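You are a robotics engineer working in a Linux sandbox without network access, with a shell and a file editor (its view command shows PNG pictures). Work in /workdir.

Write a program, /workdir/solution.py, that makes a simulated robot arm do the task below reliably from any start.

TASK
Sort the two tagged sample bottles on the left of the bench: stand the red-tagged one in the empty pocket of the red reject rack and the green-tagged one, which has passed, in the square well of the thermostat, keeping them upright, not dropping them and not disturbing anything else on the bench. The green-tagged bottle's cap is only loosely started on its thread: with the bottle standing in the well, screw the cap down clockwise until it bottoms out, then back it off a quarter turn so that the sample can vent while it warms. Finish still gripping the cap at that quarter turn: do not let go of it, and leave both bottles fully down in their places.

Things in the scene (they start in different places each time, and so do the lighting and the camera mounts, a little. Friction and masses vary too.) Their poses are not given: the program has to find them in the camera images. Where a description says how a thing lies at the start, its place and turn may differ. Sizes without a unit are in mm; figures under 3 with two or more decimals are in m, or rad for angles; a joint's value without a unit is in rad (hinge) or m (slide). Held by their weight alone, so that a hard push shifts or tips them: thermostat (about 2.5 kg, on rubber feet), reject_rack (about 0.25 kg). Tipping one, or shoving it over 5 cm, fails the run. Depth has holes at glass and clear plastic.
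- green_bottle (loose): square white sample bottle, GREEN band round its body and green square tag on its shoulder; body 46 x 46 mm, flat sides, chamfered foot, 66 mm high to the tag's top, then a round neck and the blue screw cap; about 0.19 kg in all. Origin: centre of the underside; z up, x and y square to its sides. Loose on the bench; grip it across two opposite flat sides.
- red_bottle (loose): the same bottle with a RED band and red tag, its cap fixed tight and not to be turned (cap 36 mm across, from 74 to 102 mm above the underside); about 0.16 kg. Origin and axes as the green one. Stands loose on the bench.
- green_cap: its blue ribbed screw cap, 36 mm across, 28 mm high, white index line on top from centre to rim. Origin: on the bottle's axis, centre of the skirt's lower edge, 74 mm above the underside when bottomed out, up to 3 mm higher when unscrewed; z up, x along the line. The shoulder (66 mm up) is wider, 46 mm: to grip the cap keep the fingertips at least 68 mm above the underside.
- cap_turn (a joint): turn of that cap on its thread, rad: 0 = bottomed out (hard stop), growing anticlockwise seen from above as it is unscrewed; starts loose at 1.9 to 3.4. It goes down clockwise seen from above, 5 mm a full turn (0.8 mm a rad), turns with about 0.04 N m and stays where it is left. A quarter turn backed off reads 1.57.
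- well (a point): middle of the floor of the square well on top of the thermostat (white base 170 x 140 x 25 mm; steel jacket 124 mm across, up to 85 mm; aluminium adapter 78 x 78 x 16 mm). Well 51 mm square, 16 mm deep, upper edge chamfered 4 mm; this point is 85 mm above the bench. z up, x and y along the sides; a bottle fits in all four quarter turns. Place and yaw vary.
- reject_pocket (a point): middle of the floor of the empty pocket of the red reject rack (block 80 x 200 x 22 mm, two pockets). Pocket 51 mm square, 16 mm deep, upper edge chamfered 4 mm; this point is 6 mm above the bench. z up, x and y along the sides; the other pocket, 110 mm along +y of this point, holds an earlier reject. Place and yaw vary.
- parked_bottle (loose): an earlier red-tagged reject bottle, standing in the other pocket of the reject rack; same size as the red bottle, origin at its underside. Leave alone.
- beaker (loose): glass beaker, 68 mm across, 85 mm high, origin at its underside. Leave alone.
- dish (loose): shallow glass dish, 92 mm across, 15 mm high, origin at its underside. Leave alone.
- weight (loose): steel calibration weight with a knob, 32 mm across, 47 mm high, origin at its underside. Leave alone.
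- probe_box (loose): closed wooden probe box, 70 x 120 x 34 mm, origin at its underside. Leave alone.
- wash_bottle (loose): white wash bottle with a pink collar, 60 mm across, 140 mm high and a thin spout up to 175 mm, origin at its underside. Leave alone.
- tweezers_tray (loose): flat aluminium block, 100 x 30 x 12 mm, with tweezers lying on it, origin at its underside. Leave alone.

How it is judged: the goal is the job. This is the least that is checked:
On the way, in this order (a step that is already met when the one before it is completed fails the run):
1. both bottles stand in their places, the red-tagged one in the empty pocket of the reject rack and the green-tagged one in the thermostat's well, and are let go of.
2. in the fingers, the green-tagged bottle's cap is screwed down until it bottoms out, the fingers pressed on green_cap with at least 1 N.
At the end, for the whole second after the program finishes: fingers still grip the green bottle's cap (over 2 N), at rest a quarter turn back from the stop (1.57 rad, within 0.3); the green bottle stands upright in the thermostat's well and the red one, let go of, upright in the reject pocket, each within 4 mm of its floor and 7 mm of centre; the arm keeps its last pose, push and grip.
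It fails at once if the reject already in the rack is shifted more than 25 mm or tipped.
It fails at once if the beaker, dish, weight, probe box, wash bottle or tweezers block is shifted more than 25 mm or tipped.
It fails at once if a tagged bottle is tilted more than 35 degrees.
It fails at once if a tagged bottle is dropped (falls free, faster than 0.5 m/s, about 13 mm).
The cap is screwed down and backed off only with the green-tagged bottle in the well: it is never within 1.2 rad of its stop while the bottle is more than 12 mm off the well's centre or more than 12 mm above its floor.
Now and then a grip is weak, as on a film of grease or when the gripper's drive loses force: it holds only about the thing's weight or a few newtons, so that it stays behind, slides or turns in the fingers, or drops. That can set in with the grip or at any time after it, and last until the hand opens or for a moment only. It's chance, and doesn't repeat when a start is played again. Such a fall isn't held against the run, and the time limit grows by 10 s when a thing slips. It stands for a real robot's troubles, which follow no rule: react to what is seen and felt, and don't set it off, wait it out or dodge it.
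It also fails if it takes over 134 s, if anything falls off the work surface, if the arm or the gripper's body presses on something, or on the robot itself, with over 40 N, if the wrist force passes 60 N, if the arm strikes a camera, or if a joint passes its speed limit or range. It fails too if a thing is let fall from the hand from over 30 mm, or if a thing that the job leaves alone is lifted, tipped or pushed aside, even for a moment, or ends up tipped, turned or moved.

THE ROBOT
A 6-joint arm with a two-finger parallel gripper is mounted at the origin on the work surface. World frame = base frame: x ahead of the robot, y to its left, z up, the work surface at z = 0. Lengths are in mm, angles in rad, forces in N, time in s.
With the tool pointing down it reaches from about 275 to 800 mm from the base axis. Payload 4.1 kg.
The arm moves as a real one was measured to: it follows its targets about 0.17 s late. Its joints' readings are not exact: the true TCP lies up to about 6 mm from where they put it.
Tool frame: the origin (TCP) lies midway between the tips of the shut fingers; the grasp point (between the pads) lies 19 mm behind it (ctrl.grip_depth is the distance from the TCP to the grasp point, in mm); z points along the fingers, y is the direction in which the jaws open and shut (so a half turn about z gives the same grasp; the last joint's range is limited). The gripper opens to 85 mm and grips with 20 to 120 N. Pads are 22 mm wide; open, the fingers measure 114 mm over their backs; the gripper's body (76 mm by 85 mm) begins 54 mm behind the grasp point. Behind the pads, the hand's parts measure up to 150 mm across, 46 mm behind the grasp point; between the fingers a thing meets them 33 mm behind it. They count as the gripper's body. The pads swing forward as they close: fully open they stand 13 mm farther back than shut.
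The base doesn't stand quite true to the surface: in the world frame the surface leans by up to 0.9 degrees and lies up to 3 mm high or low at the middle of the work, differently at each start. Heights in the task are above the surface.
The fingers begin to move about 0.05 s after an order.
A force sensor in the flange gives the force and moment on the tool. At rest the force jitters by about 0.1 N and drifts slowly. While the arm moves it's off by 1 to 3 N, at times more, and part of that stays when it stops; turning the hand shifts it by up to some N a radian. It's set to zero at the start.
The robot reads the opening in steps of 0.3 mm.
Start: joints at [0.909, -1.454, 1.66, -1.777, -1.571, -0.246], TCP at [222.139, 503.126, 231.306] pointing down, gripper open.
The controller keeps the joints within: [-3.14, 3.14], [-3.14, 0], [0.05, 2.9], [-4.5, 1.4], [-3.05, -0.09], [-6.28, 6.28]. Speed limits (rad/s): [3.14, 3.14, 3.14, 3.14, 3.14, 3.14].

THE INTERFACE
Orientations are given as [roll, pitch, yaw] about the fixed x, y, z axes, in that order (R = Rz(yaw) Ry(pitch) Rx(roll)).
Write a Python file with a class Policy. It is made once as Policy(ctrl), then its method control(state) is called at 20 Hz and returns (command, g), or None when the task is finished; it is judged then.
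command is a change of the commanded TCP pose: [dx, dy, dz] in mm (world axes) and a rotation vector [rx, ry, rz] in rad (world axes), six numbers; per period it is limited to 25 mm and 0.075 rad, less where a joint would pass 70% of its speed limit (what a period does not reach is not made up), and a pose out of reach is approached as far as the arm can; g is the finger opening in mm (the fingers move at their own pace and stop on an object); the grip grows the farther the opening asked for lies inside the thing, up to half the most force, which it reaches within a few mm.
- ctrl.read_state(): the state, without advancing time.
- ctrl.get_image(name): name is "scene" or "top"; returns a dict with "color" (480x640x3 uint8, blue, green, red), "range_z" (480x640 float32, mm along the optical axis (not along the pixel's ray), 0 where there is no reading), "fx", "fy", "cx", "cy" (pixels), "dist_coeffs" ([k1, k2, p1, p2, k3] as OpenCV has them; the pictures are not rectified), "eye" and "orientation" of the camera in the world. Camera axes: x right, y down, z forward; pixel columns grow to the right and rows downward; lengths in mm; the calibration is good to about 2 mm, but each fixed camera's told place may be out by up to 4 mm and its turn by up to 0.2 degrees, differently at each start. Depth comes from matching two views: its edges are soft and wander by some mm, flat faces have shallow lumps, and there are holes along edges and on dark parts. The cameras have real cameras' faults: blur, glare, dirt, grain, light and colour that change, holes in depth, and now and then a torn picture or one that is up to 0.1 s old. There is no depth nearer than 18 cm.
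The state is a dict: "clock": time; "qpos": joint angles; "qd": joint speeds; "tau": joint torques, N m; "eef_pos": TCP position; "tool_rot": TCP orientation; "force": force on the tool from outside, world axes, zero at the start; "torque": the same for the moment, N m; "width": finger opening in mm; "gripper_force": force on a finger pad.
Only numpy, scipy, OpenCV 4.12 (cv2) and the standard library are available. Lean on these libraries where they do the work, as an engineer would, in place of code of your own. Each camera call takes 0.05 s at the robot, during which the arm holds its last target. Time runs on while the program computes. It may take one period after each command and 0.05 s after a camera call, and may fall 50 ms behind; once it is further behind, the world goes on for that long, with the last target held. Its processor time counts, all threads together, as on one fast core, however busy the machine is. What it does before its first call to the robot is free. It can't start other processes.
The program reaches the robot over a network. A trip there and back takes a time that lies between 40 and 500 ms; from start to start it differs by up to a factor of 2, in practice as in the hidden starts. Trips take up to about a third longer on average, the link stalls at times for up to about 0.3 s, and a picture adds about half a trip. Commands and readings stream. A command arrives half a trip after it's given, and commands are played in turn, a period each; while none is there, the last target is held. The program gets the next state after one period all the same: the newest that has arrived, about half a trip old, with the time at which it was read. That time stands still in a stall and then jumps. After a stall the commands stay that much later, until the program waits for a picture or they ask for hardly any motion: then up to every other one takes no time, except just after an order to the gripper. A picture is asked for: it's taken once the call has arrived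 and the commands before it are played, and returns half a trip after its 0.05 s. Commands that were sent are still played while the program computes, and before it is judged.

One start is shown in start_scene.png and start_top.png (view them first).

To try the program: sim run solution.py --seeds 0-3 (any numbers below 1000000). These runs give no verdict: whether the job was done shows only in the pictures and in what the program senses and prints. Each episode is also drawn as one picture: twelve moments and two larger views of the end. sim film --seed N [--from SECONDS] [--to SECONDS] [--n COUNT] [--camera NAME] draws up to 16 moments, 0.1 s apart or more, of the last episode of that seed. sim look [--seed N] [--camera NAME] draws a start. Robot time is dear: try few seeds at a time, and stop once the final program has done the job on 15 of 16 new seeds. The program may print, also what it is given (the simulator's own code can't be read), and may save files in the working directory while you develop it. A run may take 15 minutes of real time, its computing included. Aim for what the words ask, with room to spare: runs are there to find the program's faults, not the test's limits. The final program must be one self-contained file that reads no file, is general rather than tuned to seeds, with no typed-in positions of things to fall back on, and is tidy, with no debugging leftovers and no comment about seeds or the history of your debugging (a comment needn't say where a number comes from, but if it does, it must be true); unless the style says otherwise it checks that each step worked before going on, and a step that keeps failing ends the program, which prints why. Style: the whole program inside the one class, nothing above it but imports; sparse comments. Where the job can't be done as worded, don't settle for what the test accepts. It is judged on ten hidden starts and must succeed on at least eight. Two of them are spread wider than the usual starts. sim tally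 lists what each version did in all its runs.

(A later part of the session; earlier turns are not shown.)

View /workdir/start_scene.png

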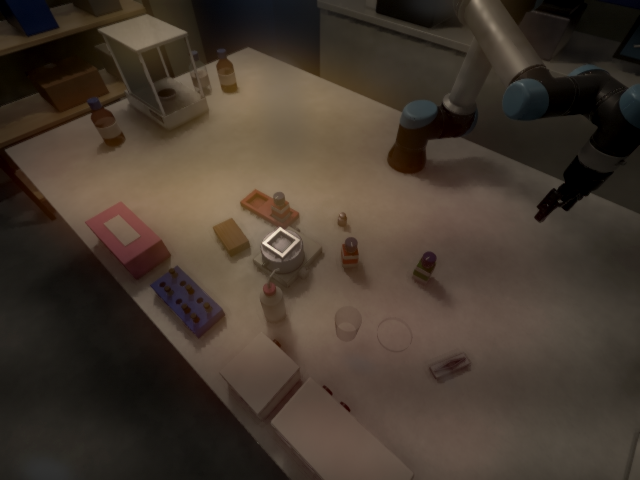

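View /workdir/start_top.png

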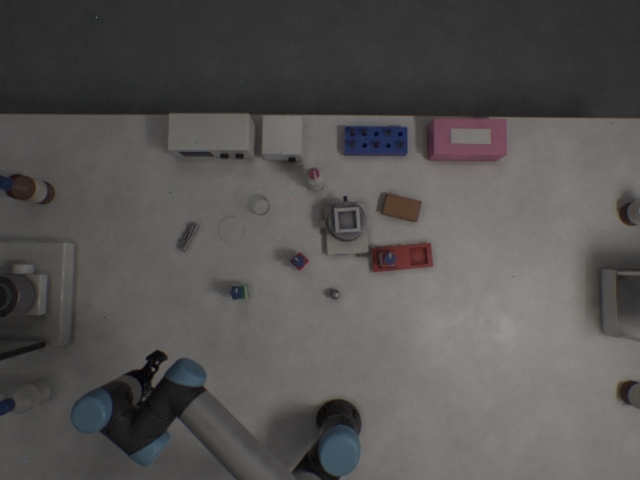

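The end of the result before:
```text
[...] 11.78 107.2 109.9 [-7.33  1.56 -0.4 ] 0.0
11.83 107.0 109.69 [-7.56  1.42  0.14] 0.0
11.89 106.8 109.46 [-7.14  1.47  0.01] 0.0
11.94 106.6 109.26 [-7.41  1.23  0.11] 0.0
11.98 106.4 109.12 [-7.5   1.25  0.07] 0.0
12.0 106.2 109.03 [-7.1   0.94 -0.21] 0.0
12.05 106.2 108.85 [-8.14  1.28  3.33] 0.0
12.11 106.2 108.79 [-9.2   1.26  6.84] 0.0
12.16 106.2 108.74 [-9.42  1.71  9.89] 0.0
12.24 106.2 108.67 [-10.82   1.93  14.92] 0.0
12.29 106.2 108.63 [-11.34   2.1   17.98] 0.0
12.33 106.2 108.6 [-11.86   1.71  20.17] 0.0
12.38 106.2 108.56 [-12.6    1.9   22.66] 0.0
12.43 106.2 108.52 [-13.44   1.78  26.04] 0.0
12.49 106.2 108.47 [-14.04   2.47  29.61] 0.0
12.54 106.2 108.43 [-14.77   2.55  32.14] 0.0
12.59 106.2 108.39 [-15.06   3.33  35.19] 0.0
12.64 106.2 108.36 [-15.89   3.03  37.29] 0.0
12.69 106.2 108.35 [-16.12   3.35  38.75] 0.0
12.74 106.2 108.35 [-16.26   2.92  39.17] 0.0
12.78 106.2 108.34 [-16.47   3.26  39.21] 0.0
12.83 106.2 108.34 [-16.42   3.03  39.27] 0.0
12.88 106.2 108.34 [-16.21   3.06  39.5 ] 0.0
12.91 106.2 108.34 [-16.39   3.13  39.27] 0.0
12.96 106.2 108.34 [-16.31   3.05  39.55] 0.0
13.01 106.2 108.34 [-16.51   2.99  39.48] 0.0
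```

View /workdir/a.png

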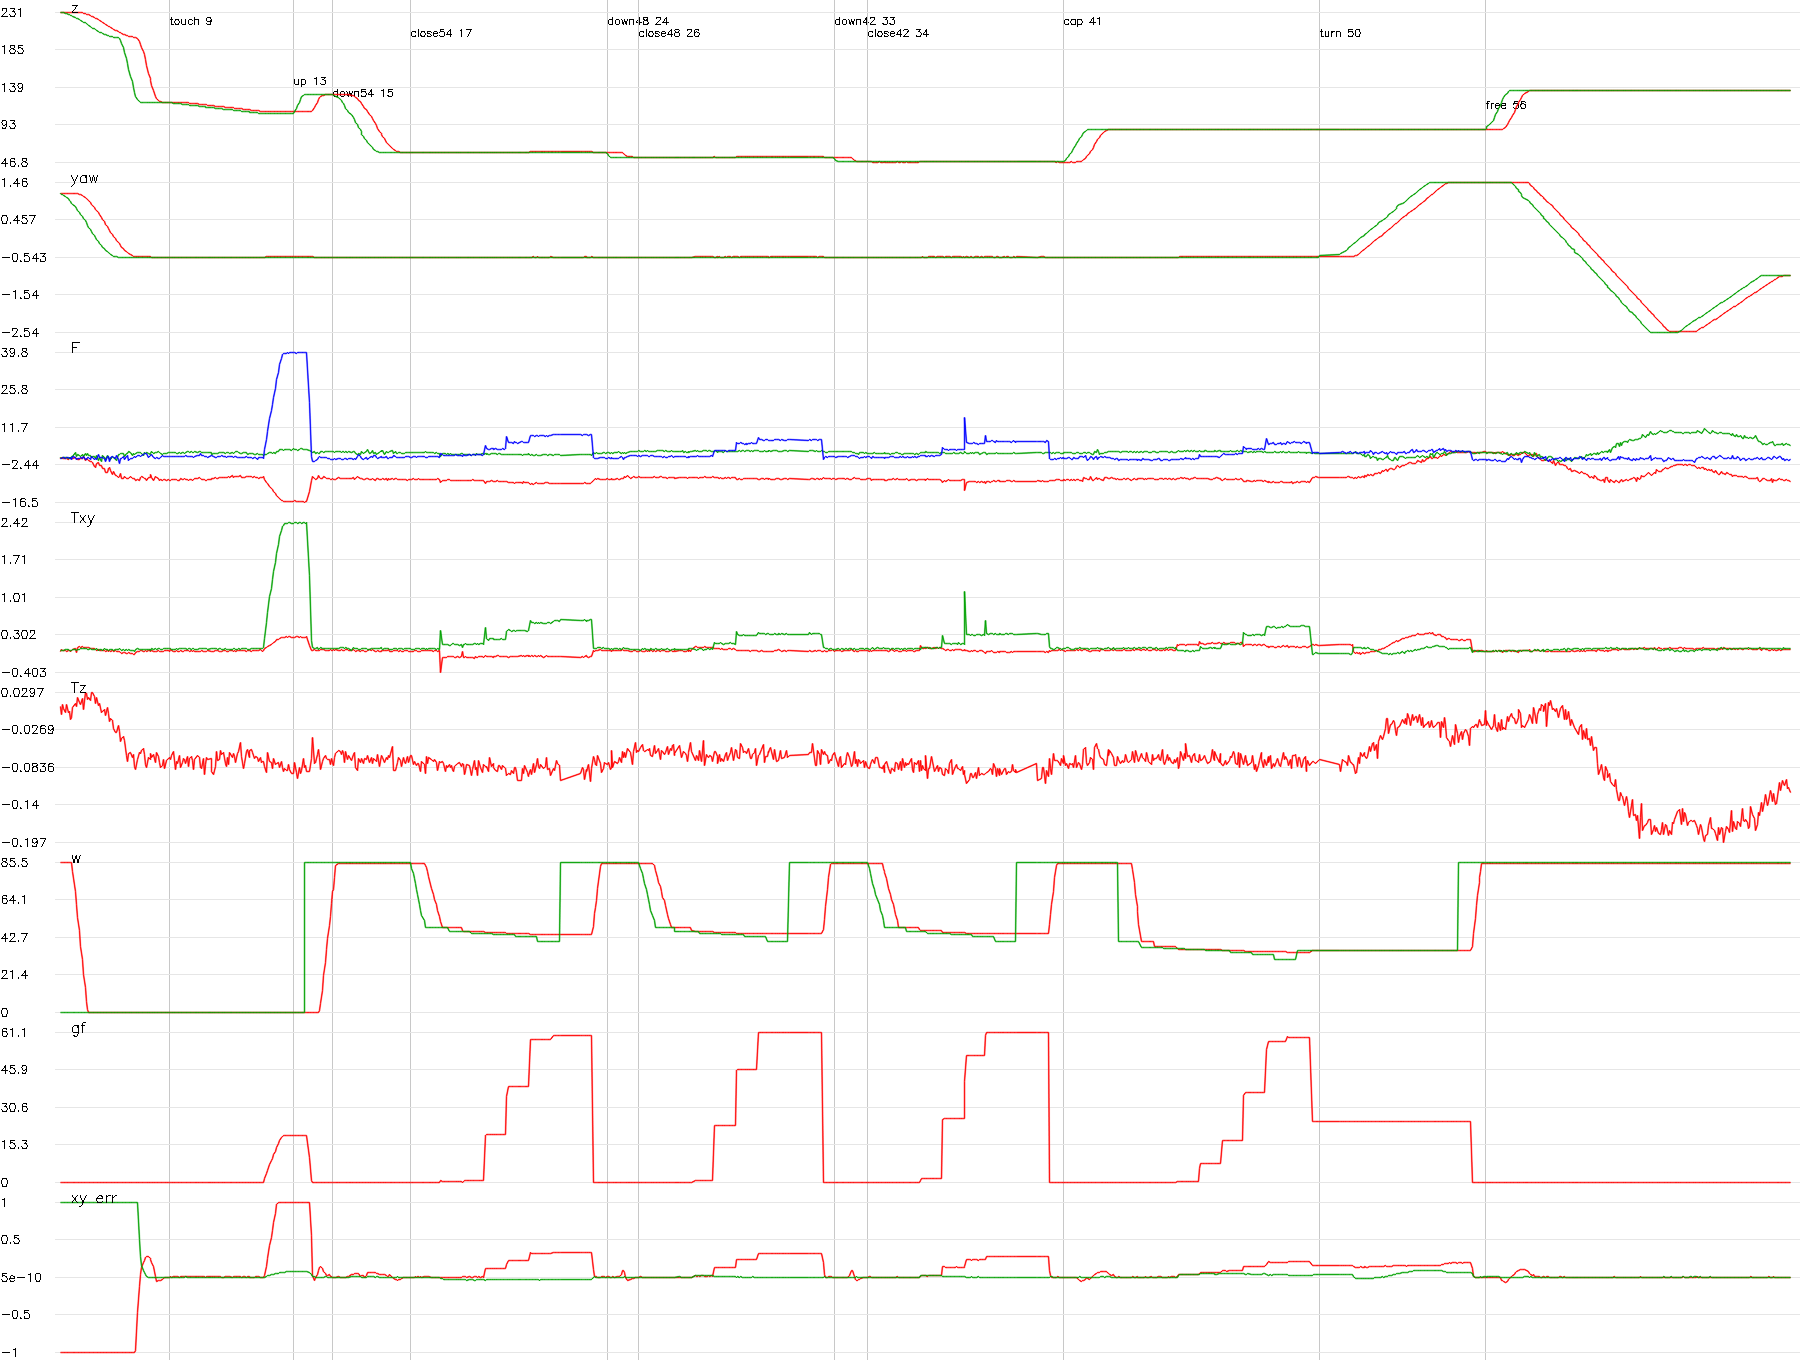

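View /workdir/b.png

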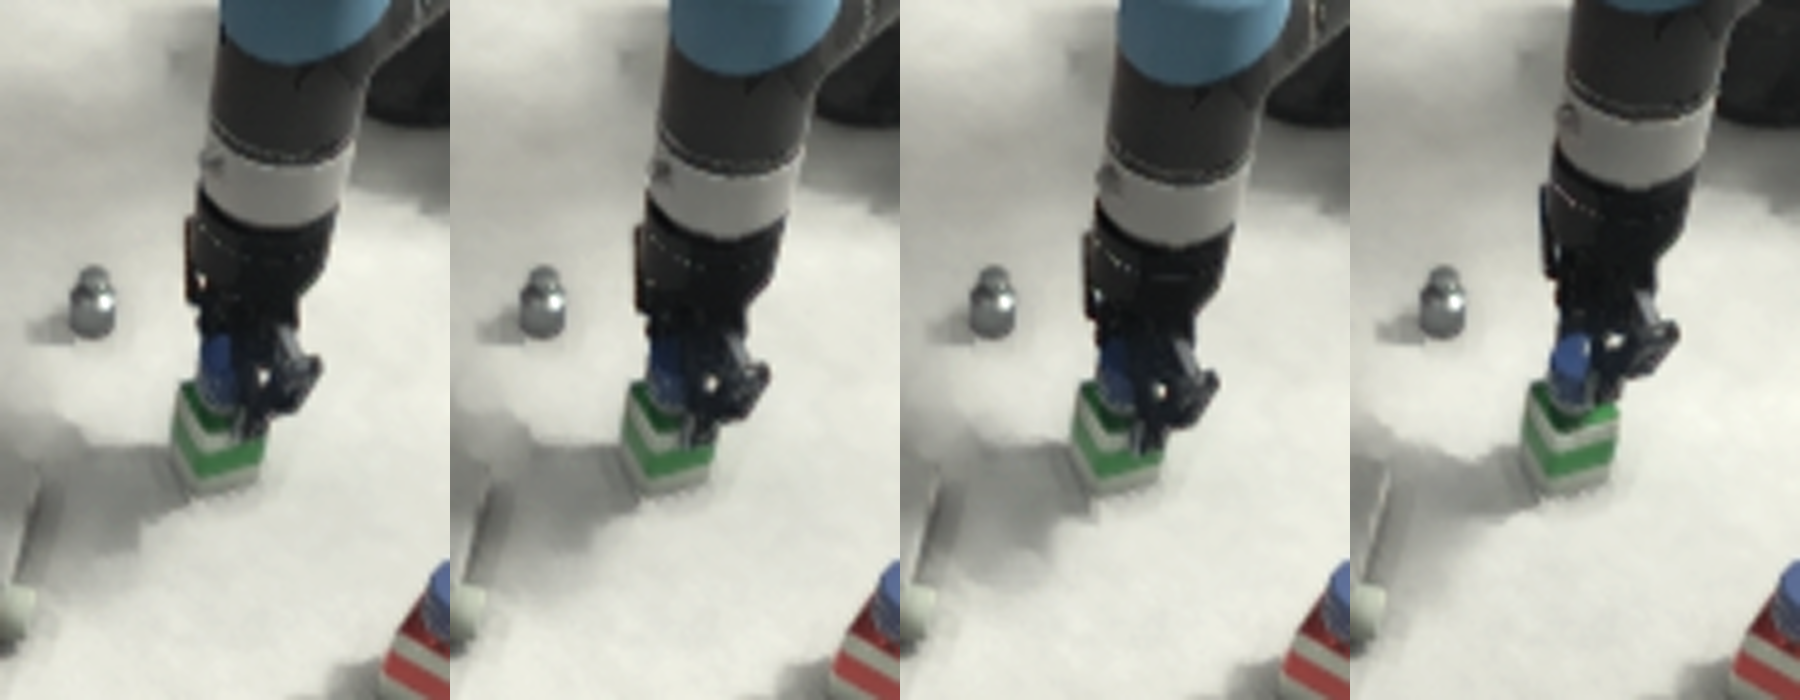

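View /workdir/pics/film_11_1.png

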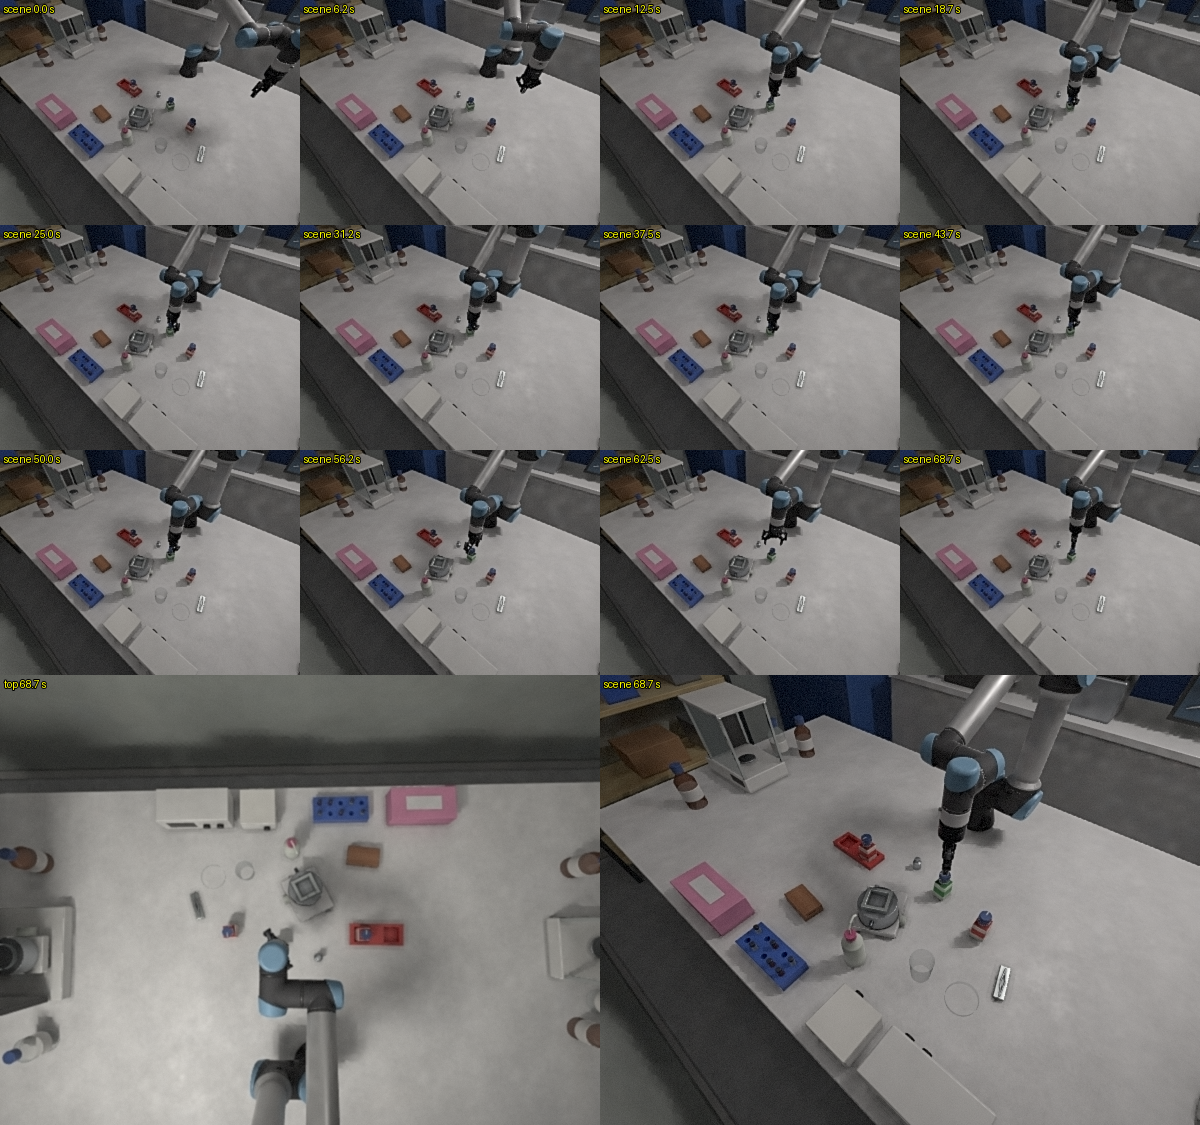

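```bash
cd /workdir; cat > solution.py <<'E'
from types import SimpleNamespace

import cv2
import numpy as np
from scipy import ndimage
from scipy.optimize import least_squares
from scipy.spatial.transform import Rotation


class Policy:
    """Poses are [x, y, z, yaw] in the bench frame: the world frame laid onto the measured surface."""

    DT = 0.05
    QUARTER = np.pi / 2
    MIDDLE = np.array([500.0, 0.0, 0.0])
    UP = np.array([0.0, 0.0, 1.0, 0.0])
    BODY, CAP = 46.0, 36.0
    BODY_GRIP, CAP_GRIP = 49.0, 85.0  # TCP height over the bottle's underside
    DEPTH = 16.0                      # of the well and of the pocket
    PITCH = 0.8                       # mm per rad
    PLAY = 0.2                        # rad that the bottle can turn in the well
    LEVER = 0.25                      # m, force sensor to fingertips

    # Solids: ("box", half x, half y, z0, z1, x, y), ("cyl", radius, z0, z1), and "pit",
    # a box cut out of what comes before it.
    BOTTLE = [("box", 23, 23, 0, 27, 0, 0), ("box", 23, 23, 27, 49, 0, 0), ("box", 23, 23, 49, 64, 0, 0),
              ("box", 23, 23, 64, 66, 0, 0), ("cyl", 14, 66, 75), ("cyl", 18, 75, 103)]
    THERMOSTAT = [("cyl", 62, 25, 85), ("box", 39, 39, 85, 101, 0, 0), ("pit", 26.5, 26.5, 85, 101, 0, 0)]
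    RACK = [("box", 40, 100, 0, 22, 0, 55), ("pit", 26.5, 26.5, 6, 22, 0, 0)]

    class Stop(Exception):
        pass

    def __init__(self, ctrl):
        self.ctrl = ctrl
        self.cams = {}
        self.opening = 85.0
        self.bias = np.zeros(2)  # scene camera's xy minus the arm's
        self.job = self.run()

    def control(self, state):
        self.state = state
        try:
            return next(self.job, None)
        except self.Stop as why:
            print("stopped:", why)
            return None

    # ---- the job ----

    def run(self):
        self.survey()
        yield from self.transfer("red", self.pocket)
        yield from self.transfer("green", self.well)
        yield from self.vent_cap()

    def transfer(self, name, place):
        for _ in range(4):
            trouble = yield from self.pick(self.bottles[name])
            trouble = trouble or (yield from self.carry(place))
            trouble = trouble or (yield from self.insert(place))
            yield from self.let_go()
            trouble = trouble or self.check_seated(place)
            if not trouble:
                self.obstacles = np.r_[self.clear_of(self.bottles[name].pose), self.column(place.pose)]
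                return
            print(f"{name} bottle: {trouble}")
            yield from self.travel(self.home)
            yield from self.settle()
            self.find_again(name)
            if self.at_place(self.bottles[name].seen, place):
                return
        raise self.Stop(f"the {name} bottle could not be put in its place")

    def pick(self, bottle):
        self.obstacles = self.clear_of(bottle.pose)
        grasp = self.best_grasp(bottle.pose, 78)
        self.opening = 78.0
        yield from self.travel(grasp + 75 * self.UP)
        yield from self.move(grasp, 90)
        yield from self.settle()
        yield from self.close_on(self.BODY)
        self.opening = self.CAP - 10
        held = yield from self.until(lambda: self.state["gripper_force"] > 40, 1.5)
        if not held or not self.holds(self.BODY):
            return "no firm grip"
        self.hang = self.BODY_GRIP
        self.pick_pose = grasp

    def carry(self, place):
        goal = self.best_grasp(place.pose, 60, facing=True)
        goal[:2] -= self.bias
        goal[2] += self.DEPTH + 25
        yield from self.travel(goal, load=self.hang + 10, watch=lambda: not self.holds(self.BODY))
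        if not self.holds(self.BODY):
            return "slipped while carried"

    def insert(self, place):
        yield from self.settle()
        seen = self.see_held()
        if seen is None:
            return "not seen in the hand"
        self.bias = seen[:2] - self.cmd[:2]
        self.axis = place.seen[:2] - self.bias
        goal = np.r_[self.axis, place.pose[2] + self.hang, self.cmd[3]]
        if place is self.well:
            # A second look, half a turn on, tells the bottle's offset in the fingers from the camera's.
            turn = -np.pi * np.sign(self.cmd[3])
            yield from self.move(self.cmd + [0, 0, 0, turn])
            yield from self.settle()
            again = self.see_held()
            if again is None:
                return "not seen in the hand"
            self.bias = (seen[:2] + again[:2]) / 2 - self.cmd[:2]
            self.axis = place.seen[:2] - self.bias
            goal = np.r_[self.cmd[:2] + place.seen[:2] - again[:2], goal[2], self.cmd[3]]
        yield from self.move(goal + (self.DEPTH + 6) * self.UP, 60)
        self.opening = self.BODY - 0.7  # a light grip limits the push on whatever the bottle meets
        for _ in range(5):
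            yield from self.settle()
            touch, side = yield from self.lower(goal[2])
            if touch - goal[2] < 6:
                self.seat = touch
                yield from self.move(np.r_[self.cmd[:2], touch, self.cmd[3]], 20)
                return None
            print("caught on the edge", touch - goal[2], side)
            shift = 2 * side / max(np.linalg.norm(side), 1.0)
            yield from self.move(np.r_[self.cmd[:2] + shift, touch + 3, self.cmd[3]], 20)
        return "does not go in"

    def lower(self, floor):
        """Go down until something is felt; return the height there and the sideways force."""
        rest = yield from self.mean_load()
        while self.cmd[2] > floor - 6:
            load = self.load() - rest
            if load[2] > 4 or np.hypot(*load[:2]) > 2:
                return self.actual()[2], load[:2]
            speed = 10 if self.cmd[2] > floor + 3 else 2.5
            yield from self.step(self.cmd - speed * self.DT * self.UP)
        yield from self.wait(0.7)
        return self.actual()[2], np.zeros(2)

    def let_go(self):
        self.opening = 62.0
        yield from self.until(lambda: self.state["width"] > 58, 2)
        yield from self.move(self.cmd + 95 * self.UP, 150)
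        yield from self.settle()

    def check_seated(self, place):
        cam = self.look("scene", 2)
        pose, score = self.fit(cam, self.BOTTLE, place.seen, [0, 1, 2, 3])
        if score < 0.6 or not self.at_place(pose, place):
            return "not seen standing in its place"

    def at_place(self, pose, place):
        return np.linalg.norm(pose[:2] - place.seen[:2]) < 7 and abs(pose[2] - place.seen[2]) < 6

    def vent_cap(self):
        for _ in range(4):
            trouble = yield from self.turn_cap()
            if not trouble:
                return
            print("cap:", trouble)
            yield from self.let_go()
            self.look("scene", 2)
        raise self.Stop("the cap could not be set")

    def turn_cap(self):
        start = np.r_[self.axis, self.seat - self.hang + self.CAP_GRIP, 2.0]
        yield from self.move(np.r_[start[:2], self.cmd[2], start[3]])
        yield from self.move(start, 90)
        yield from self.settle()
        rest = yield from self.mean_load()
        yield from self.close_on(self.CAP)
        self.opening = self.CAP - 0.9
        if not (yield from self.until(lambda: self.state["gripper_force"] > 8, 1.5)):
            return "no firm grip"
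        history = []
        while True:
            yield from self.screw(-0.6, rest)
            history.append(self.state["torque"][2])
            if len(history) > 16 and min(history[-2:]) - np.median(history[-16:-6]) > 0.15:
                break
            if start[3] - self.cmd[3] > 4.4:
                return "the stop was not felt"
        yield from self.wait(0.8)
        steps = 50
        for _ in range(steps):
            yield from self.screw((self.QUARTER + self.PLAY) / (steps * self.DT), rest)
        for _ in range(20):
            yield from self.screw(0, rest)

    def screw(self, rate, rest):
        """One period of turning along the thread, giving way to any push on the fingers."""
        load = (self.load() - rest)[:3] - [0, 0, 2]
        excess = load - np.clip(load, [-0.4, -0.4, -2], [0.4, 0.4, 2])
        give = np.clip(excess * [0.15, 0.15, 0.04], -2, 2)
        yield from self.step(self.cmd + self.DT * np.r_[give + [0, 0, self.PITCH * rate], rate])

    # ---- motion and touch ----

    def to_world(self, pose):
        position = self.origin + self.tilt.apply(pose[:3] - self.MIDDLE)
        return position, self.tilt * Rotation.from_euler("xyz", [np.pi, 0, pose[3]])

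    def actual(self):
        position = self.tilt.inv().apply(self.state["eef_pos"] - self.origin) + self.MIDDLE
        return np.r_[position, self.cmd[3] + self.wrap(self.state["tool_rot"][2] - self.cmd[3])]

    @staticmethod
    def wrap(angle, period=2 * np.pi):
        return (angle + period / 2) % period - period / 2

    def step(self, pose):
        position, turn = self.to_world(pose)
        command = np.r_[position - self.sent[0], (turn * self.sent[1].inv()).as_rotvec()]
        self.cmd, self.sent = np.array(pose), (position, turn)
        yield command, self.opening

    def wait(self, seconds):
        for _ in range(round(seconds / self.DT)):
            yield from self.step(self.cmd)

    def until(self, done, seconds):
        for _ in range(round(seconds / self.DT)):
            yield from self.step(self.cmd)
            if done():
                return True
        return False

    def move(self, goal, speed=250, watch=None):
        start, way = self.cmd, goal - self.cmd
        length = np.linalg.norm(way[:3])
        seconds = max(length / speed, abs(way[3]) / 0.9, np.sqrt(length / 250), 0.2)
        for s in np.linspace(0, 1, int(seconds / self.DT) + 2)[1:]:
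            if watch and watch():
                return
            yield from self.step(start + way * s * s * (3 - 2 * s))

    def travel(self, goal, load=0.0, watch=None):
        """Up, across and down, clearing what stands on the way; load is what hangs below the TCP."""
        way = goal[:2] - self.cmd[:2]
        along = np.clip((self.obstacles[:, :2] - self.cmd[:2]) @ way / (way @ way + 1e-6), 0, 1)
        aside = np.linalg.norm(self.obstacles[:, :2] - self.cmd[:2] - along[:, None] * way, axis=1)
        tops = self.obstacles[:, 2]
        height = max(goal[2], tops[aside < 60].max(initial=0) + load + 20, tops[aside < 95].max(initial=0) + 15)
        if self.cmd[2] < height:
            yield from self.move(np.r_[self.cmd[:2], height, self.cmd[3]], 150, watch)
        yield from self.move(np.r_[goal[:2], height, goal[3]], 250, watch)
        if height > goal[2]:
            yield from self.move(goal, 150, watch)

    def settle(self):
        def there():
            error = abs(self.actual() - self.cmd)
            return error[:3].max() < 0.6 and error[3] < 0.01
        if not (yield from self.until(there, 2.5)):
            print("not there", self.actual() - self.cmd)

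    def close_on(self, size):
        while self.opening > size:
            self.opening -= 3 if self.opening > size + 18 else 1.5
            yield from self.step(self.cmd)

    def holds(self, size):
        return abs(self.state["width"] - size) < 4 and self.state["gripper_force"] > 1

    def load(self):
        """Force on the fingers. The sideways part comes from the moments, which drift far less."""
        mx, my, _ = self.state["torque"]
        return np.array([-my / self.LEVER, mx / self.LEVER, self.state["force"][2]])

    def mean_load(self):
        readings = []
        for _ in range(5):
            yield from self.step(self.cmd)
            readings.append(self.load())
        return np.mean(readings, axis=0)

    # ---- room for the hand ----

    @staticmethod
    def hand(opening):
        """Boxes round the fingers, their links and the gripper's body, from the TCP up."""
        half = opening / 2
        return [("box", 14, 9, -2, 35, 0, side * (half + 8)) for side in (-1, 1)] + \
               [("box", 20, 22, 25, 110, 0, side * (half + 14)) for side in (-1, 1)] + \
               [("box", 40, 45, 70, 250, 0, 0)]

    def clear_of(self, pose):
        return self.obstacles[np.linalg.norm(self.obstacles[:, :2] - pose[:2], axis=1) > 42]

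    @staticmethod
    def column(pose):
        return pose[:3] + np.array([[x, y, 105] for x in (-20, 20) for y in (-20, 20)])

    def best_grasp(self, pose, opening, facing=False):
        others = self.clear_of(pose)
        others = others[np.linalg.norm(others[:, :2] - pose[:2], axis=1) < 160]
        view = np.arctan2(*(self.cams["scene"].eye[:2] - pose[:2])[::-1])

        def merit(grasp):
            local = (others - grasp[:3]) @ self.frame(grasp)
            room = 25.0
            for _, hx, hy, z0, z1, x, y in self.hand(opening):
                gap = np.maximum(abs(local - [x, y, (z0 + z1) / 2]) - [hx, hy, (z1 - z0) / 2], 0)
                room = np.linalg.norm(gap, axis=1).min(initial=room)
            return room - 2 * abs(grasp[3] - self.cmd[3]) + 6 * facing * abs(np.cos(grasp[3] - view))

        yaws = self.wrap(pose[3] + self.QUARTER * np.arange(4))
        return max((np.r_[pose[:2], pose[2] + self.BODY_GRIP, yaw] for yaw in yaws), key=merit)

    # ---- finding things ----

    def survey(self):
        for _ in range(3):
            top, scene = self.look("top", 3), self.look("scene", 3)
            found = self.find_things(top)
            if found:
                break
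        else:
            raise self.Stop("the bottles, the rack and the thermostat were not all found")
        plane = (top.plane + scene.plane) / 2
        self.tilt = Rotation.from_rotvec([plane[1], -plane[0], 0])
        self.origin = self.MIDDLE + [0, 0, plane[2]]
        self.sent = self.state["eef_pos"], Rotation.from_euler("xyz", self.state["tool_rot"])
        self.cmd = np.r_[0, 0, 0, self.state["tool_rot"][2]]
        self.cmd = self.home = self.actual()
        self.map_obstacles(top, scene)

        views = []
        for solids, guess in found:
            hide = [(self.BOTTLE, views[2][len(views) % 1][0])] if solids is self.RACK else []
            upper = self.fit(top, solids, guess, [0, 1, 3], hide)
            views.append((upper, self.fit(scene, solids, upper[0], [0, 1, 3], hide, rough=True)))
        a, b = (np.array([view[i][0] for view in views]) for i in (0, 1))
        good = np.linalg.norm((b - a)[:, :2] - np.median((b - a)[:, :2], axis=0), axis=1) < 6
        za, zb = a[:, :2] @ [1, 1j], b[:, :2] @ [1, 1j]
        za, centre = za - za[good].mean(), zb[good].mean()
        mapped = centre + za * np.exp(1j * np.angle(za[good].conj() @ (zb[good] - centre)))
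        mapped = np.where(good, (mapped + zb) / 2, mapped)
        self.shift = np.mean((b - a)[good, :2], axis=0)
        self.bias = self.shift / 2
        things = []
        for i, floor in enumerate((0, 0, 6, 85, 6)):
            yaw = a[i, 3] + good[i] * self.wrap(b[i, 3] - a[i, 3], self.QUARTER) / 2
            seen = np.array([mapped[i].real, mapped[i].imag, floor, yaw])
            things.append(SimpleNamespace(seen=seen, pose=np.r_[(seen[:2] + a[i, :2]) / 2, floor, yaw]))
        red, green, self.parked, self.well, self.pocket = things
        self.bottles = {"red": red, "green": green}
        for place in (self.well, self.pocket):
            place.pose[:2] = place.seen[:2]

    def find_again(self, name):
        for _ in range(2):
            top, scene = self.look("top", 2), self.look("scene", 2)
            for colour, guess in self.find_bottles(top):
                if colour == name and np.linalg.norm(guess[:2] - self.parked.pose[:2]) > 25:
                    free = [0, 1, 3] if guess[2] == 0 else [0, 1, 2, 3]
                    upper, _ = self.fit(top, self.BOTTLE, guess, free)
                    seen, score = self.fit(scene, self.BOTTLE, upper + np.r_[self.shift, 0, 0], free)
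                    if score > 0.6:
                        self.bottles[name] = SimpleNamespace(seen=seen, pose=(upper + seen) / 2)
                        self.map_obstacles(top, scene)
                        return
        raise self.Stop(f"the {name} bottle is not seen standing anywhere")

    def see_held(self):
        cam = self.look("scene", 2)
        guess = self.cmd + np.r_[self.bias, -self.hang, 0]
        hand = [(kind, hx + 4, hy, z0 + self.hang - 3, z1 + self.hang, x, y)
                for kind, hx, hy, z0, z1, x, y in self.hand(self.state["width"])]
        pose, score = self.fit(cam, self.BOTTLE, guess, [0, 1, 2], [(hand, None)], rough=True)
        return pose if score > 0.6 else None

    def map_obstacles(self, top, scene):
        solid = top.points[self.in_reach(top.points) & (top.points[..., 2] > 15) & (top.points[..., 2] < 205)]
        tall = scene.points[self.in_reach(scene.points) & (scene.points[..., 2] > 150) & (scene.points[..., 2] < 190)]
        glass = self.on_level(top, ndimage.binary_opening(np.isnan(top.depth), np.ones((4, 4))), 85)
        self.obstacles = np.r_[solid, tall, glass[self.in_reach(glass)]]

    @staticmethod
    def in_reach(points):
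        radius = np.hypot(points[..., 0], points[..., 1])
        return (points[..., 0] > 150) & (radius > 230) & (radius < 850)

    @staticmethod
    def blobs(mask, least):
        labels, _ = ndimage.label(mask)
        return [labels == i for i in np.flatnonzero(np.bincount(labels.ravel()) >= least) if i]

    @staticmethod
    def on_level(cam, mask, height):
        rays = cam.rays[mask]
        return cam.eye + rays * ((height - cam.eye[2]) / rays[:, 2:])

    @staticmethod
    def tints(cam):
        color = cv2.GaussianBlur(cam.color, (0, 0), 0.7)
        return np.moveaxis(color / (color.sum(-1, keepdims=True) + 0.15), -1, 0)

    def find_bottles(self, top):
        b, g, r = self.tints(top)
        z = top.points[..., 2]
        bottles = []
        for cap in self.blobs(self.in_reach(top.points) & (z > 82) & (z < 215) & (b - r > 0.08) & (b > g), 25):
            base = np.percentile(z[cap], 70) - 103
            base = base if base > 11 else 0
            xy = np.median(self.on_level(top, cap, base + 100), axis=0)[:2]
            body = ndimage.binary_dilation(cap, iterations=7) & (z > base + 35)
            tag = body & (b - r < 0.03)
            if cap.sum() > 260 or tag.sum() < 10:
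                continue
            q = (top.points[body & (z > base + 52)][:, :2] - xy) @ [1, 1j]
            yaw = np.angle(-np.sum(q ** 4 / (abs(q) ** 3 + 1))) / 4
            bottles.append(("red" if (r - g)[tag].mean() > 0.02 else "green", np.r_[xy, base, yaw]))
        return bottles

    def find_rack(self, top, reds):
        """Return the empty pocket's pose and the bottle parked in the other one."""
        b, g, r = self.tints(top)
        red = (r - np.maximum(g, b) > 0.13) & (abs(g - b) < 0.35 * (r - g))
        mask = self.in_reach(self.on_level(top, np.ones_like(red), 22)).reshape(red.shape) & red & ~(top.points[..., 2] > 34)
        for part in self.blobs(ndimage.binary_closing(mask), 400):
            centre, size, turn = cv2.minAreaRect(np.float32(self.on_level(top, part, 22)[:, :2]))
            parked = min(reds, key=lambda pose: np.linalg.norm(pose[:2] - centre))
            if abs(min(size) - 80) < 20 and abs(max(size) - 200) < 25 and np.linalg.norm(parked[:2] - centre) < 70:
                yaw = np.radians(turn) + self.QUARTER * (size[0] > size[1])
                yaw += np.pi * (self.frame([0, 0, 0, yaw])[:2, 1] @ (parked[:2] - centre) < 0)
                return np.r_[centre - 55 * self.frame([0, 0, 0, yaw])[:2, 1], 0, yaw], parked
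        return None, None

    def find_thermostat(self, top):
        z = top.points[..., 2]
        high = ndimage.binary_fill_holes(self.in_reach(top.points) & (z > 68) & (z < 115))
        disc = cv2.getStructuringElement(cv2.MORPH_ELLIPSE, (21, 21))
        best, pose = 6, None
        for part in self.blobs(cv2.morphologyEx(np.uint8(high), cv2.MORPH_OPEN, disc), 500):
            xy = self.on_level(top, part, 85).mean(0)[:2]
            points = top.points[part & np.isfinite(z)]
            for yaw in np.linspace(0, self.QUARTER, 30, endpoint=False):
                out = abs((points[:, :2] - xy) @ self.frame([0, 0, 0, yaw])[:2, :2]).max(1)
                rim, low = (out > 27) & (out < 38), (out < 22) | (out > 42)
                rise = points[rim, 2].mean() - points[low, 2].mean() if rim.any() else 0
                if rise > best:
                    best, pose = rise, np.r_[xy, 0, yaw]
        return pose

    def find_things(self, top):
        """Rough poses of the red, green and parked bottles, the thermostat and the rack, or None."""
        bottles = self.find_bottles(top)
        reds, greens = ([pose for colour, pose in bottles if colour == name] for name in ("red", "green"))
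        if len(reds) != 2 or len(greens) != 1:
            return None
        (rack, parked), thermostat = self.find_rack(top, reds), self.find_thermostat(top)
        if rack is None or thermostat is None:
            return None
        red = reds[reds[0] is parked]
        return [(self.BOTTLE, red * [1, 1, 0, 1]), (self.BOTTLE, greens[0] * [1, 1, 0, 1]),
                (self.BOTTLE, np.r_[parked[:2], 6, rack[3]]), (self.THERMOSTAT, thermostat), (self.RACK, rack)]

    # ---- cameras ----

    def look(self, name, count):
        """Merge some pictures into one view, with colours relative to the bench's."""
        shots = [self.ctrl.get_image(name) for _ in range(count)]
        colors = np.array([shot["color"] for shot in shots], np.float32)
        colors /= colors[:, ::8, ::8].mean((1, 2, 3), keepdims=True) + 1e-6
        depths = np.array([shot["range_z"] for shot in shots])
        valid = (depths > 0).sum(0, keepdims=True)
        depths = np.sort(np.where(depths > 0, depths, np.nan), axis=0)
        depth = sum(np.take_along_axis(depths, i, 0)[0] for i in (np.maximum(valid - 1, 0) // 2, valid // 2)) / 2
        cam = SimpleNamespace(**vars(self.cams.get(name) or self.calibrate(shots[0], depth)))
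        cam.depth = depth * cam.gain
        cam.points = cam.eye + cam.rays * cam.depth[..., None]
        cam.color = np.median(colors, axis=0)
        bench = self.in_reach(cam.points[::4, ::4]) & (abs(cam.points[::4, ::4, 2]) < 5)
        cam.color /= np.median(cam.color[::4, ::4][bench], axis=0)
        self.cams[name] = cam
        return cam

    def calibrate(self, shot, depth):
        """Refer a camera to the bench surface that it sees."""
        K = np.array([[shot["fx"], 0, shot["cx"]], [0, shot["fy"], shot["cy"]], [0, 0, 1]])
        dist, eye = np.array(shot["dist_coeffs"], float), np.array(shot["eye"], float)
        R = Rotation.from_euler("xyz", shot["orientation"]).as_matrix()
        h, w = depth.shape
        pixels = np.stack(np.meshgrid(np.arange(w), np.arange(h)), -1).astype(np.float32)
        rays = cv2.undistortPoints(pixels.reshape(-1, 1, 2), K, dist).reshape(h, w, 2)
        rays = np.dstack([rays, np.ones((h, w))]) @ R.T
        points = (eye + rays * depth[..., None])[::3, ::3]
        points = points[self.in_reach(points) & (abs(points[..., 2]) < 25)] - self.MIDDLE
        A, keep = np.c_[points[:, :2], np.ones(len(points))], slice(None)
        for band in (12, 8, 6, 5, 5):
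            plane = np.linalg.lstsq(A[keep], points[keep, 2], rcond=None)[0]
            keep = abs(A @ plane - points[:, 2]) < band
        # The larger part of the surface's apparent height is an error in the depth's scale.
        gain = eye[2] / (eye[2] - 0.6 * plane[2])
        plane[2] *= 0.4
        tilt = Rotation.from_rotvec([plane[1], -plane[0], 0]).as_matrix()
        eye = (eye - self.MIDDLE - [0, 0, plane[2]]) @ tilt + self.MIDDLE
        return SimpleNamespace(K=K, dist=dist, eye=eye, R=tilt.T @ R, rays=rays @ tilt, gain=gain, plane=plane)

    @staticmethod
    def project(cam, points):
        local = (np.reshape(points, (-1, 3)) - cam.eye) @ cam.R
        return cv2.projectPoints(local, np.zeros(3), np.zeros(3), cam.K, cam.dist)[0].reshape(-1, 2)

    @staticmethod
    def frame(pose):
        """A pose's axes; a fifth number is a lean about its own y."""
        return Rotation.from_euler("ZY", [pose[3], pose[4] if len(pose) > 4 else 0]).as_matrix()

    def render(self, eye, rays, solids, pose):
        """Depth along each ray and the face it meets: 0 for none, then five numbers to a solid."""
        R = self.frame(pose)
        o, d = np.float32((eye - pose[:3]) @ R), np.float32(R.T) @ rays
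        inv = 1 / np.where(d == 0, 1e-9, d)
        depth, label = np.full(d.shape[1], np.inf, np.float32), np.zeros(d.shape[1], int)
        for i, (kind, *size) in enumerate(solids):
            if kind == "cyl":
                radius, z0, z1 = size
                a, b = d[0] ** 2 + d[1] ** 2 + 1e-9, o[0] * d[0] + o[1] * d[1]
                root = np.sqrt(np.maximum(a * radius ** 2 - (o[0] * d[1] - o[1] * d[0]) ** 2, 0))
                side, lid = (-b - root) / a, (z1 - o[2]) * inv[2]
                near, far = np.maximum(side, lid), np.minimum((root - b) / a, (z0 - o[2]) * inv[2])
                face = np.where(lid > side, 2, 0)
            else:
                hx, hy, z0, z1, x, y = size
                t0 = (np.float32([x - hx, y - hy, z0]) - o)[:, None] * inv
                t1 = (np.float32([x + hx, y + hy, z1]) - o)[:, None] * inv
                enter, leave = np.minimum(t0, t1), np.maximum(t0, t1)
                near, far = enter.max(0), leave.min(0)
                face = np.where(enter[2] == near, 2, enter[1] == near)
            if kind == "pit":
                hit, near = (near < far) & (abs(near - depth) < 0.05), far
                face = np.where(leave[2] == far, 2, np.where(leave[0] == far, 3 * (d[0] > 0), 1 + 3 * (d[1] > 0)))
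            else:
                hit = (near < far) & (near < depth)
            depth[hit], label[hit] = near[hit], 1 + 5 * i + face[hit]
        return depth, label

    def fit(self, cam, solids, pose, free, hide=(), rough=False):
        """Adjust the free parts of a pose until the rendered solids match the view's colour and depth.

        Each face's colour is solved for along the way. hide lists (solids, pose) of things in the way,
        with None for a pose that moves along. Returns the pose and the share of contrast explained.
        """
        pose = np.array(pose, float)
        unit = np.array([1.0, 1.0, 1.0, 0.04, 0.03])[free]
        kind, *size = solids[0]
        hx, hy, x, y = (size[0], size[0], 0, 0) if kind == "cyl" else size[:2] + size[4:]
        summit = 22 if solids is self.RACK else 103
        corners = np.array(np.meshgrid([x - hx, x + hx], [y - hy, y + hy], [0, summit])).reshape(3, -1).T
        uv = self.project(cam, corners @ self.frame(pose).T + pose[:3])
        u0, v0 = np.maximum(uv.min(0) - 9, 0).astype(int)
        u1, v1 = (uv.max(0) + 10).astype(int)
        color, seen, rays = (image[v0:v1, u0:u1] for image in (cam.color, cam.depth, cam.rays))
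        h, w = seen.shape
        coarse, fine = (np.ascontiguousarray(r.reshape(-1, 3).T, np.float32)
                        for r in (rays, cv2.resize(rays, None, fx=3, fy=3)))
        cell = (np.arange(3 * h)[:, None] // 3 * w + np.arange(3 * w) // 3).ravel()
        n = 1 + 5 * len(solids)
        alike = np.kron(np.eye(len(solids)), np.eye(5) - 0.2) + 0.01 * np.eye(n - 1)
        hue = np.eye(3) - 0.8 / 3  # brightness counts less than hue, because of shadows
        score = 0.0

        def smooth(image, sigma):
            return cv2.GaussianBlur(np.float32(image), (0, 0), sigma)

        for blur in (2.5, 1.6, 0.8)[not rough:]:
            depth = self.render(cam.eye, coarse, solids, pose)[0].reshape(h, w)
            body = np.isfinite(depth)
            nearest = ndimage.distance_transform_edt(~body, return_distances=False, return_indices=True)
            blocked = seen < depth[tuple(nearest)] - 45
            for other, at in hide:
                blocked |= self.render(cam.eye, coarse, other, pose if at is None else at)[0].reshape(h, w) < depth
            clear = ~ndimage.binary_dilation(blocked)
            wide = ndimage.binary_dilation(body, iterations=round(1 + 1.4 * blur))
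            use, outside = wide & clear, ~wide & clear
            inner = ndimage.binary_erosion(body, iterations=2) & clear & np.isfinite(seen)
            if (body & clear).sum() < 40:
                return pose, 0.0
            behind = (smooth(color * outside[..., None], 2) / (smooth(outside, 2)[..., None] + 1e-9))[use]
            target = smooth(color, np.sqrt(blur ** 2 - 0.63))[use]

            def residual(change):
                trial = pose.copy()
                trial[free] += change * unit
                t, label = self.render(cam.eye, fine, solids, trial)
                share = np.bincount(cell * n + label, minlength=h * w * n).reshape(h, w, n) / 9
                t = np.bincount(cell, np.where(label > 0, t, 0), h * w).reshape(h, w) / 9
                t = smooth(t, 1.0) / (smooth(1 - share[..., 0], 1.0) + 1e-6)
                share = smooth(share, blur)[use].astype(float)
                A, b = share[:, 1:], target - share[:, :1] * behind
                paint = np.linalg.solve(A.T @ A + alike, A.T @ b)
                return np.r_[((A @ paint - b) @ hue).ravel() / 0.03, np.clip((t - seen)[inner], -40, 40) / 6]

            def jacobian(change):
                return np.array([residual(change + e) - residual(change - e)
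                                 for e in np.eye(len(free)) * blur / 2]).T / blur

            result = least_squares(residual, np.zeros(len(free)), jacobian, loss="soft_l1",
                                   x_scale=4.0, max_nfev=6, ftol=2e-3)
            pose[free] += result.x * unit
            score = 1 - np.mean((0.03 * result.fun[:target.size]) ** 2) / np.mean(((target - behind) @ hue) ** 2)
        return pose, score
E
cat > devtail.py <<'E'


import pickle, os, time, sys
np.set_printoptions(precision=2, suppress=True, linewidth=200)
Base = Policy
class Policy(Base):
    def __init__(self, ctrl):
        outer = self; self.log=[]; self.shots=[]; self.notes=[]
        class C:
            def get_image(s, n):
                im = ctrl.get_image(n); outer.shots.append((n, len(outer.log), getattr(outer,'cmd',None), im)); return im
            read_state = ctrl.read_state
        self.id = 'L%d_%d' % (int(time.time()) % 100000, int.from_bytes(os.urandom(2),'big')); print('LOG', self.id)
        super().__init__(C())
    def control(self, state):
        r = super().control(state)
        g = self.job; names=[]
        while g is not None and getattr(g,'gi_code',None): names.append(g.gi_code.co_name); g=g.gi_yieldfrom
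        self.log.append(('.'.join(names[2:4]) , state, self.cmd.copy(), self.opening))
        if r is None or len(self.log) % 100 == 0:
            pickle.dump(self.log, open('data/%s.log' % self.id, 'wb'))
        if r is None:
            pickle.dump((self.shots,self.notes), open('data/%s.im' % self.id, 'wb'))
        return r
    def fit(self, cam, solids, pose, free, *a, **k):
        r = super().fit(cam, solids, pose, free, *a, **k)
        if self.log: print('  fit t=%.1f' % self.state['clock'], np.array(pose), r[0]-pose, round(r[1],2))
        self.notes.append((len(self.shots), np.array(pose), r))
        return r
    def lower(self, floor):
        r = yield from super().lower(floor)
        print('  lower t=%.1f' % self.state['clock'], round(r[0]-floor,1), r[1], 'gf', round(self.state['gripper_force']), 'bias', self.bias)
        return r
E
cat > probe.py <<'E'
    def lower(self, floor):
        r = yield from Base.lower(self, floor)
        print('  lower t=%.1f' % self.state['clock'], round(r[0]-floor,1), r[1], 'gf', round(self.state['gripper_force']), 'bias', self.bias)
        if floor > 100:
            c = np.r_[self.cmd[:2], r[0]+2.5, self.cmd[3]]
            yield from self.move(c, 20); yield from self.wait(1)
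            R = self.frame(c); off=np.zeros(2)
            for ax in (0,1):
                hits=[]
                for sg in (1,-1):
                    rest = yield from self.mean_load(); d=R[:2,ax]*sg
                    while (self.load()-rest)[:2]@d > -0.8 and np.linalg.norm(self.cmd-c)<8:
                        yield from self.step(self.cmd+np.r_[d*0.1,0,0])
                    hits.append((self.actual()-c)[:2]@R[:2,ax])
                    yield from self.move(c,20); yield from self.wait(1)
                off+=R[:2,ax]*np.mean(hits); print('  probe',np.array(hits))
            print('  centre off', off)
        return r
    def run(self):
        yield from super().run()
        print('done t', self.state['clock'])
        self.look('scene',2)
        self.opening=62.; yield from self.wait(1)
        z=self.cmd.copy()
        for k in range(4):
            yield from self.move(np.r_[z[:3], 0.7+(k-1.5)*0.45]); self.opening=40.; yield from self.settle(); yield from self.wait(.3); self.look('scene',2)
        yield from self.let_go(); yield from self.travel(self.home); yield from self.settle()
        self.look('scene',3); self.look('top',3)
E
cat solution.py devtail.py probe.py > dev.py; sim run dev.py --seeds 0-2
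```

```text
seed 0: stopped at 95.15 s: the program stopped with an error, or used up its computing time (95.15 s, 2.54 s of it while the program computed)
  peaks (forces smoothed over 0.04 s; joint_speed as a share of its limit): {'wrist_N': 13.22, 'joint_speed': 0.42}
  printed:
    Traceback (most recent call last):
      File "/workdir/dev.py", line 630, in control
        pickle.dump((self.shots,self.notes), open('data/%s.im' % self.id, 'wb'))
        ~~~~~~~~~~~^^^^^^^^^^^^^^^^^^^^^^^^^^^^^^^^^^^^^^^^^^^^^^^^^^^^^^^^^^^^^
    OSError: [Errno 27] File too large
    LOG L16893_55562
      fit t=14.2 [ 441.73 -407.43   47.      1.66] [-3.02 -0.76 -4.29  0.  ] 0.96
      lower t=19.3 2.4 [-0.89  1.11] gf 28 bias [-7.12 -2.09]
      fit t=21.4 [ 441.73 -407.43    6.      0.09] [-0.35  0.77 -1.06 -0.03] 0.88
      fit t=32.2 [ 533.29 -164.34  126.      1.08] [-0.42 -0.88 -3.27  0.  ] 0.97
      fit t=37.5 [ 532.87 -165.22  126.     -2.06] [ 1.11  3.5  -3.67  0.  ] 0.98
      lower t=42.6 2.2 [-1.48 -0.15] gf 28 bias [-6.99 -1.22]
      probe [ 0.27 -0.01]
      probe [ 2.58 -2.18]
      centre off [ 0.12 -0.21]
      fit t=56.5 [ 533.29 -164.34   85.      1.08] [0.86 1.73 0.73 0.01] 0.96
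    done t 73.5667
seed 1: stopped at 100.87 s: the program stopped with an error, or used up its computing time (100.87 s, 2.91 s of it while the program computed)
  peaks (forces smoothed over 0.04 s; joint_speed as a share of its limit): {'wrist_N': 21.4, 'joint_speed': 0.42}
  printed:
    Traceback (most recent call last):
      File "/workdir/dev.py", line 630, in control
        pickle.dump((self.shots,self.notes), open('data/%s.im' % self.id, 'wb'))
        ~~~~~~~~~~~^^^^^^^^^^^^^^^^^^^^^^^^^^^^^^^^^^^^^^^^^^^^^^^^^^^^^^^^^^^^^
    OSError: [Errno 27] File too large
    LOG L16893_52778
      fit t=15.5 [ 462.62 -294.82   47.      1.54] [-1.53  1.03 -3.22  0.  ] 0.95
      lower t=21.3 1.9 [-1.35  1.22] gf 28 bias [ 1.34 -1.5 ]
      fit t=23.6 [ 462.62 -294.82    6.      6.25] [-0.77  0.08 -1.3  -0.02] 0.9
      fit t=32.9 [638.61  24.27 126.     0.44] [-3.36  1.37 -4.54  0.  ] 0.92
      fit t=38.5 [635.26  25.63 126.    -2.7 ] [ 5.06  3.02 -3.67  0.  ] 0.93
      lower t=44.0 2.5 [-0.85 -0.53] gf 28 bias [0.51 1.38]
      probe [ 3.08 -2.06]
      probe [ 0.21 -0.07]
      centre off [-0.43 -0.28]
      fit t=58.6 [638.61  24.27  85.     0.44] [-0.15  0.81 -0.69  0.01] 0.93
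    done t 77.2333
seed 2: stopped at 97.47 s: the program stopped with an error, or used up its computing time (97.47 s, 2.75 s of it while the program computed)
  peaks (forces smoothed over 0.04 s; joint_speed as a share of its limit): {'wrist_N': 13.62, 'joint_speed': 0.42}
  printed:
    Traceback (most recent call last):
      File "/workdir/dev.py", line 630, in control
        pickle.dump((self.shots,self.notes), open('data/%s.im' % self.id, 'wb'))
        ~~~~~~~~~~~^^^^^^^^^^^^^^^^^^^^^^^^^^^^^^^^^^^^^^^^^^^^^^^^^^^^^^^^^^^^^
    OSError: [Errno 27] File too large
    LOG L16893_47281
      fit t=14.6 [ 464.32 -391.48   47.      1.39] [ 3.3   2.73 -2.54  0.  ] 0.97
      lower t=19.9 1.4 [-0.74  0.95] gf 28 bias [1.33 5.2 ]
      fit t=21.9 [ 464.32 -391.48    6.      6.1 ] [-1.56  0.68 -0.94 -0.03] 0.94
      fit t=32.7 [467.98  22.86 126.     1.16] [-1.19 -2.16 -2.17  0.  ] 0.97
      fit t=37.8 [466.79  20.7  126.    -1.98] [ 1.59  3.46 -1.89  0.  ] 0.97
      lower t=43.5 0.5 [-1.03  0.3 ] gf 28 bias [0.94 4.77]
      probe [ 4.02 -1.16]
      probe [ 3.87 -1.17]
      centre off [ 0.67 -1.85]
      fit t=59.9 [467.98  22.86  85.     1.16] [-0.99  1.25 -0.37 -0.  ] 0.94
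    done t 77.8833
seed 0 drawn, picture: /workdir/pics/film_14_0.png
seed 1 drawn, picture: /workdir/pics/film_14_1.png
seed 2 drawn, picture: /workdir/pics/film_14_2.png
3 run
```

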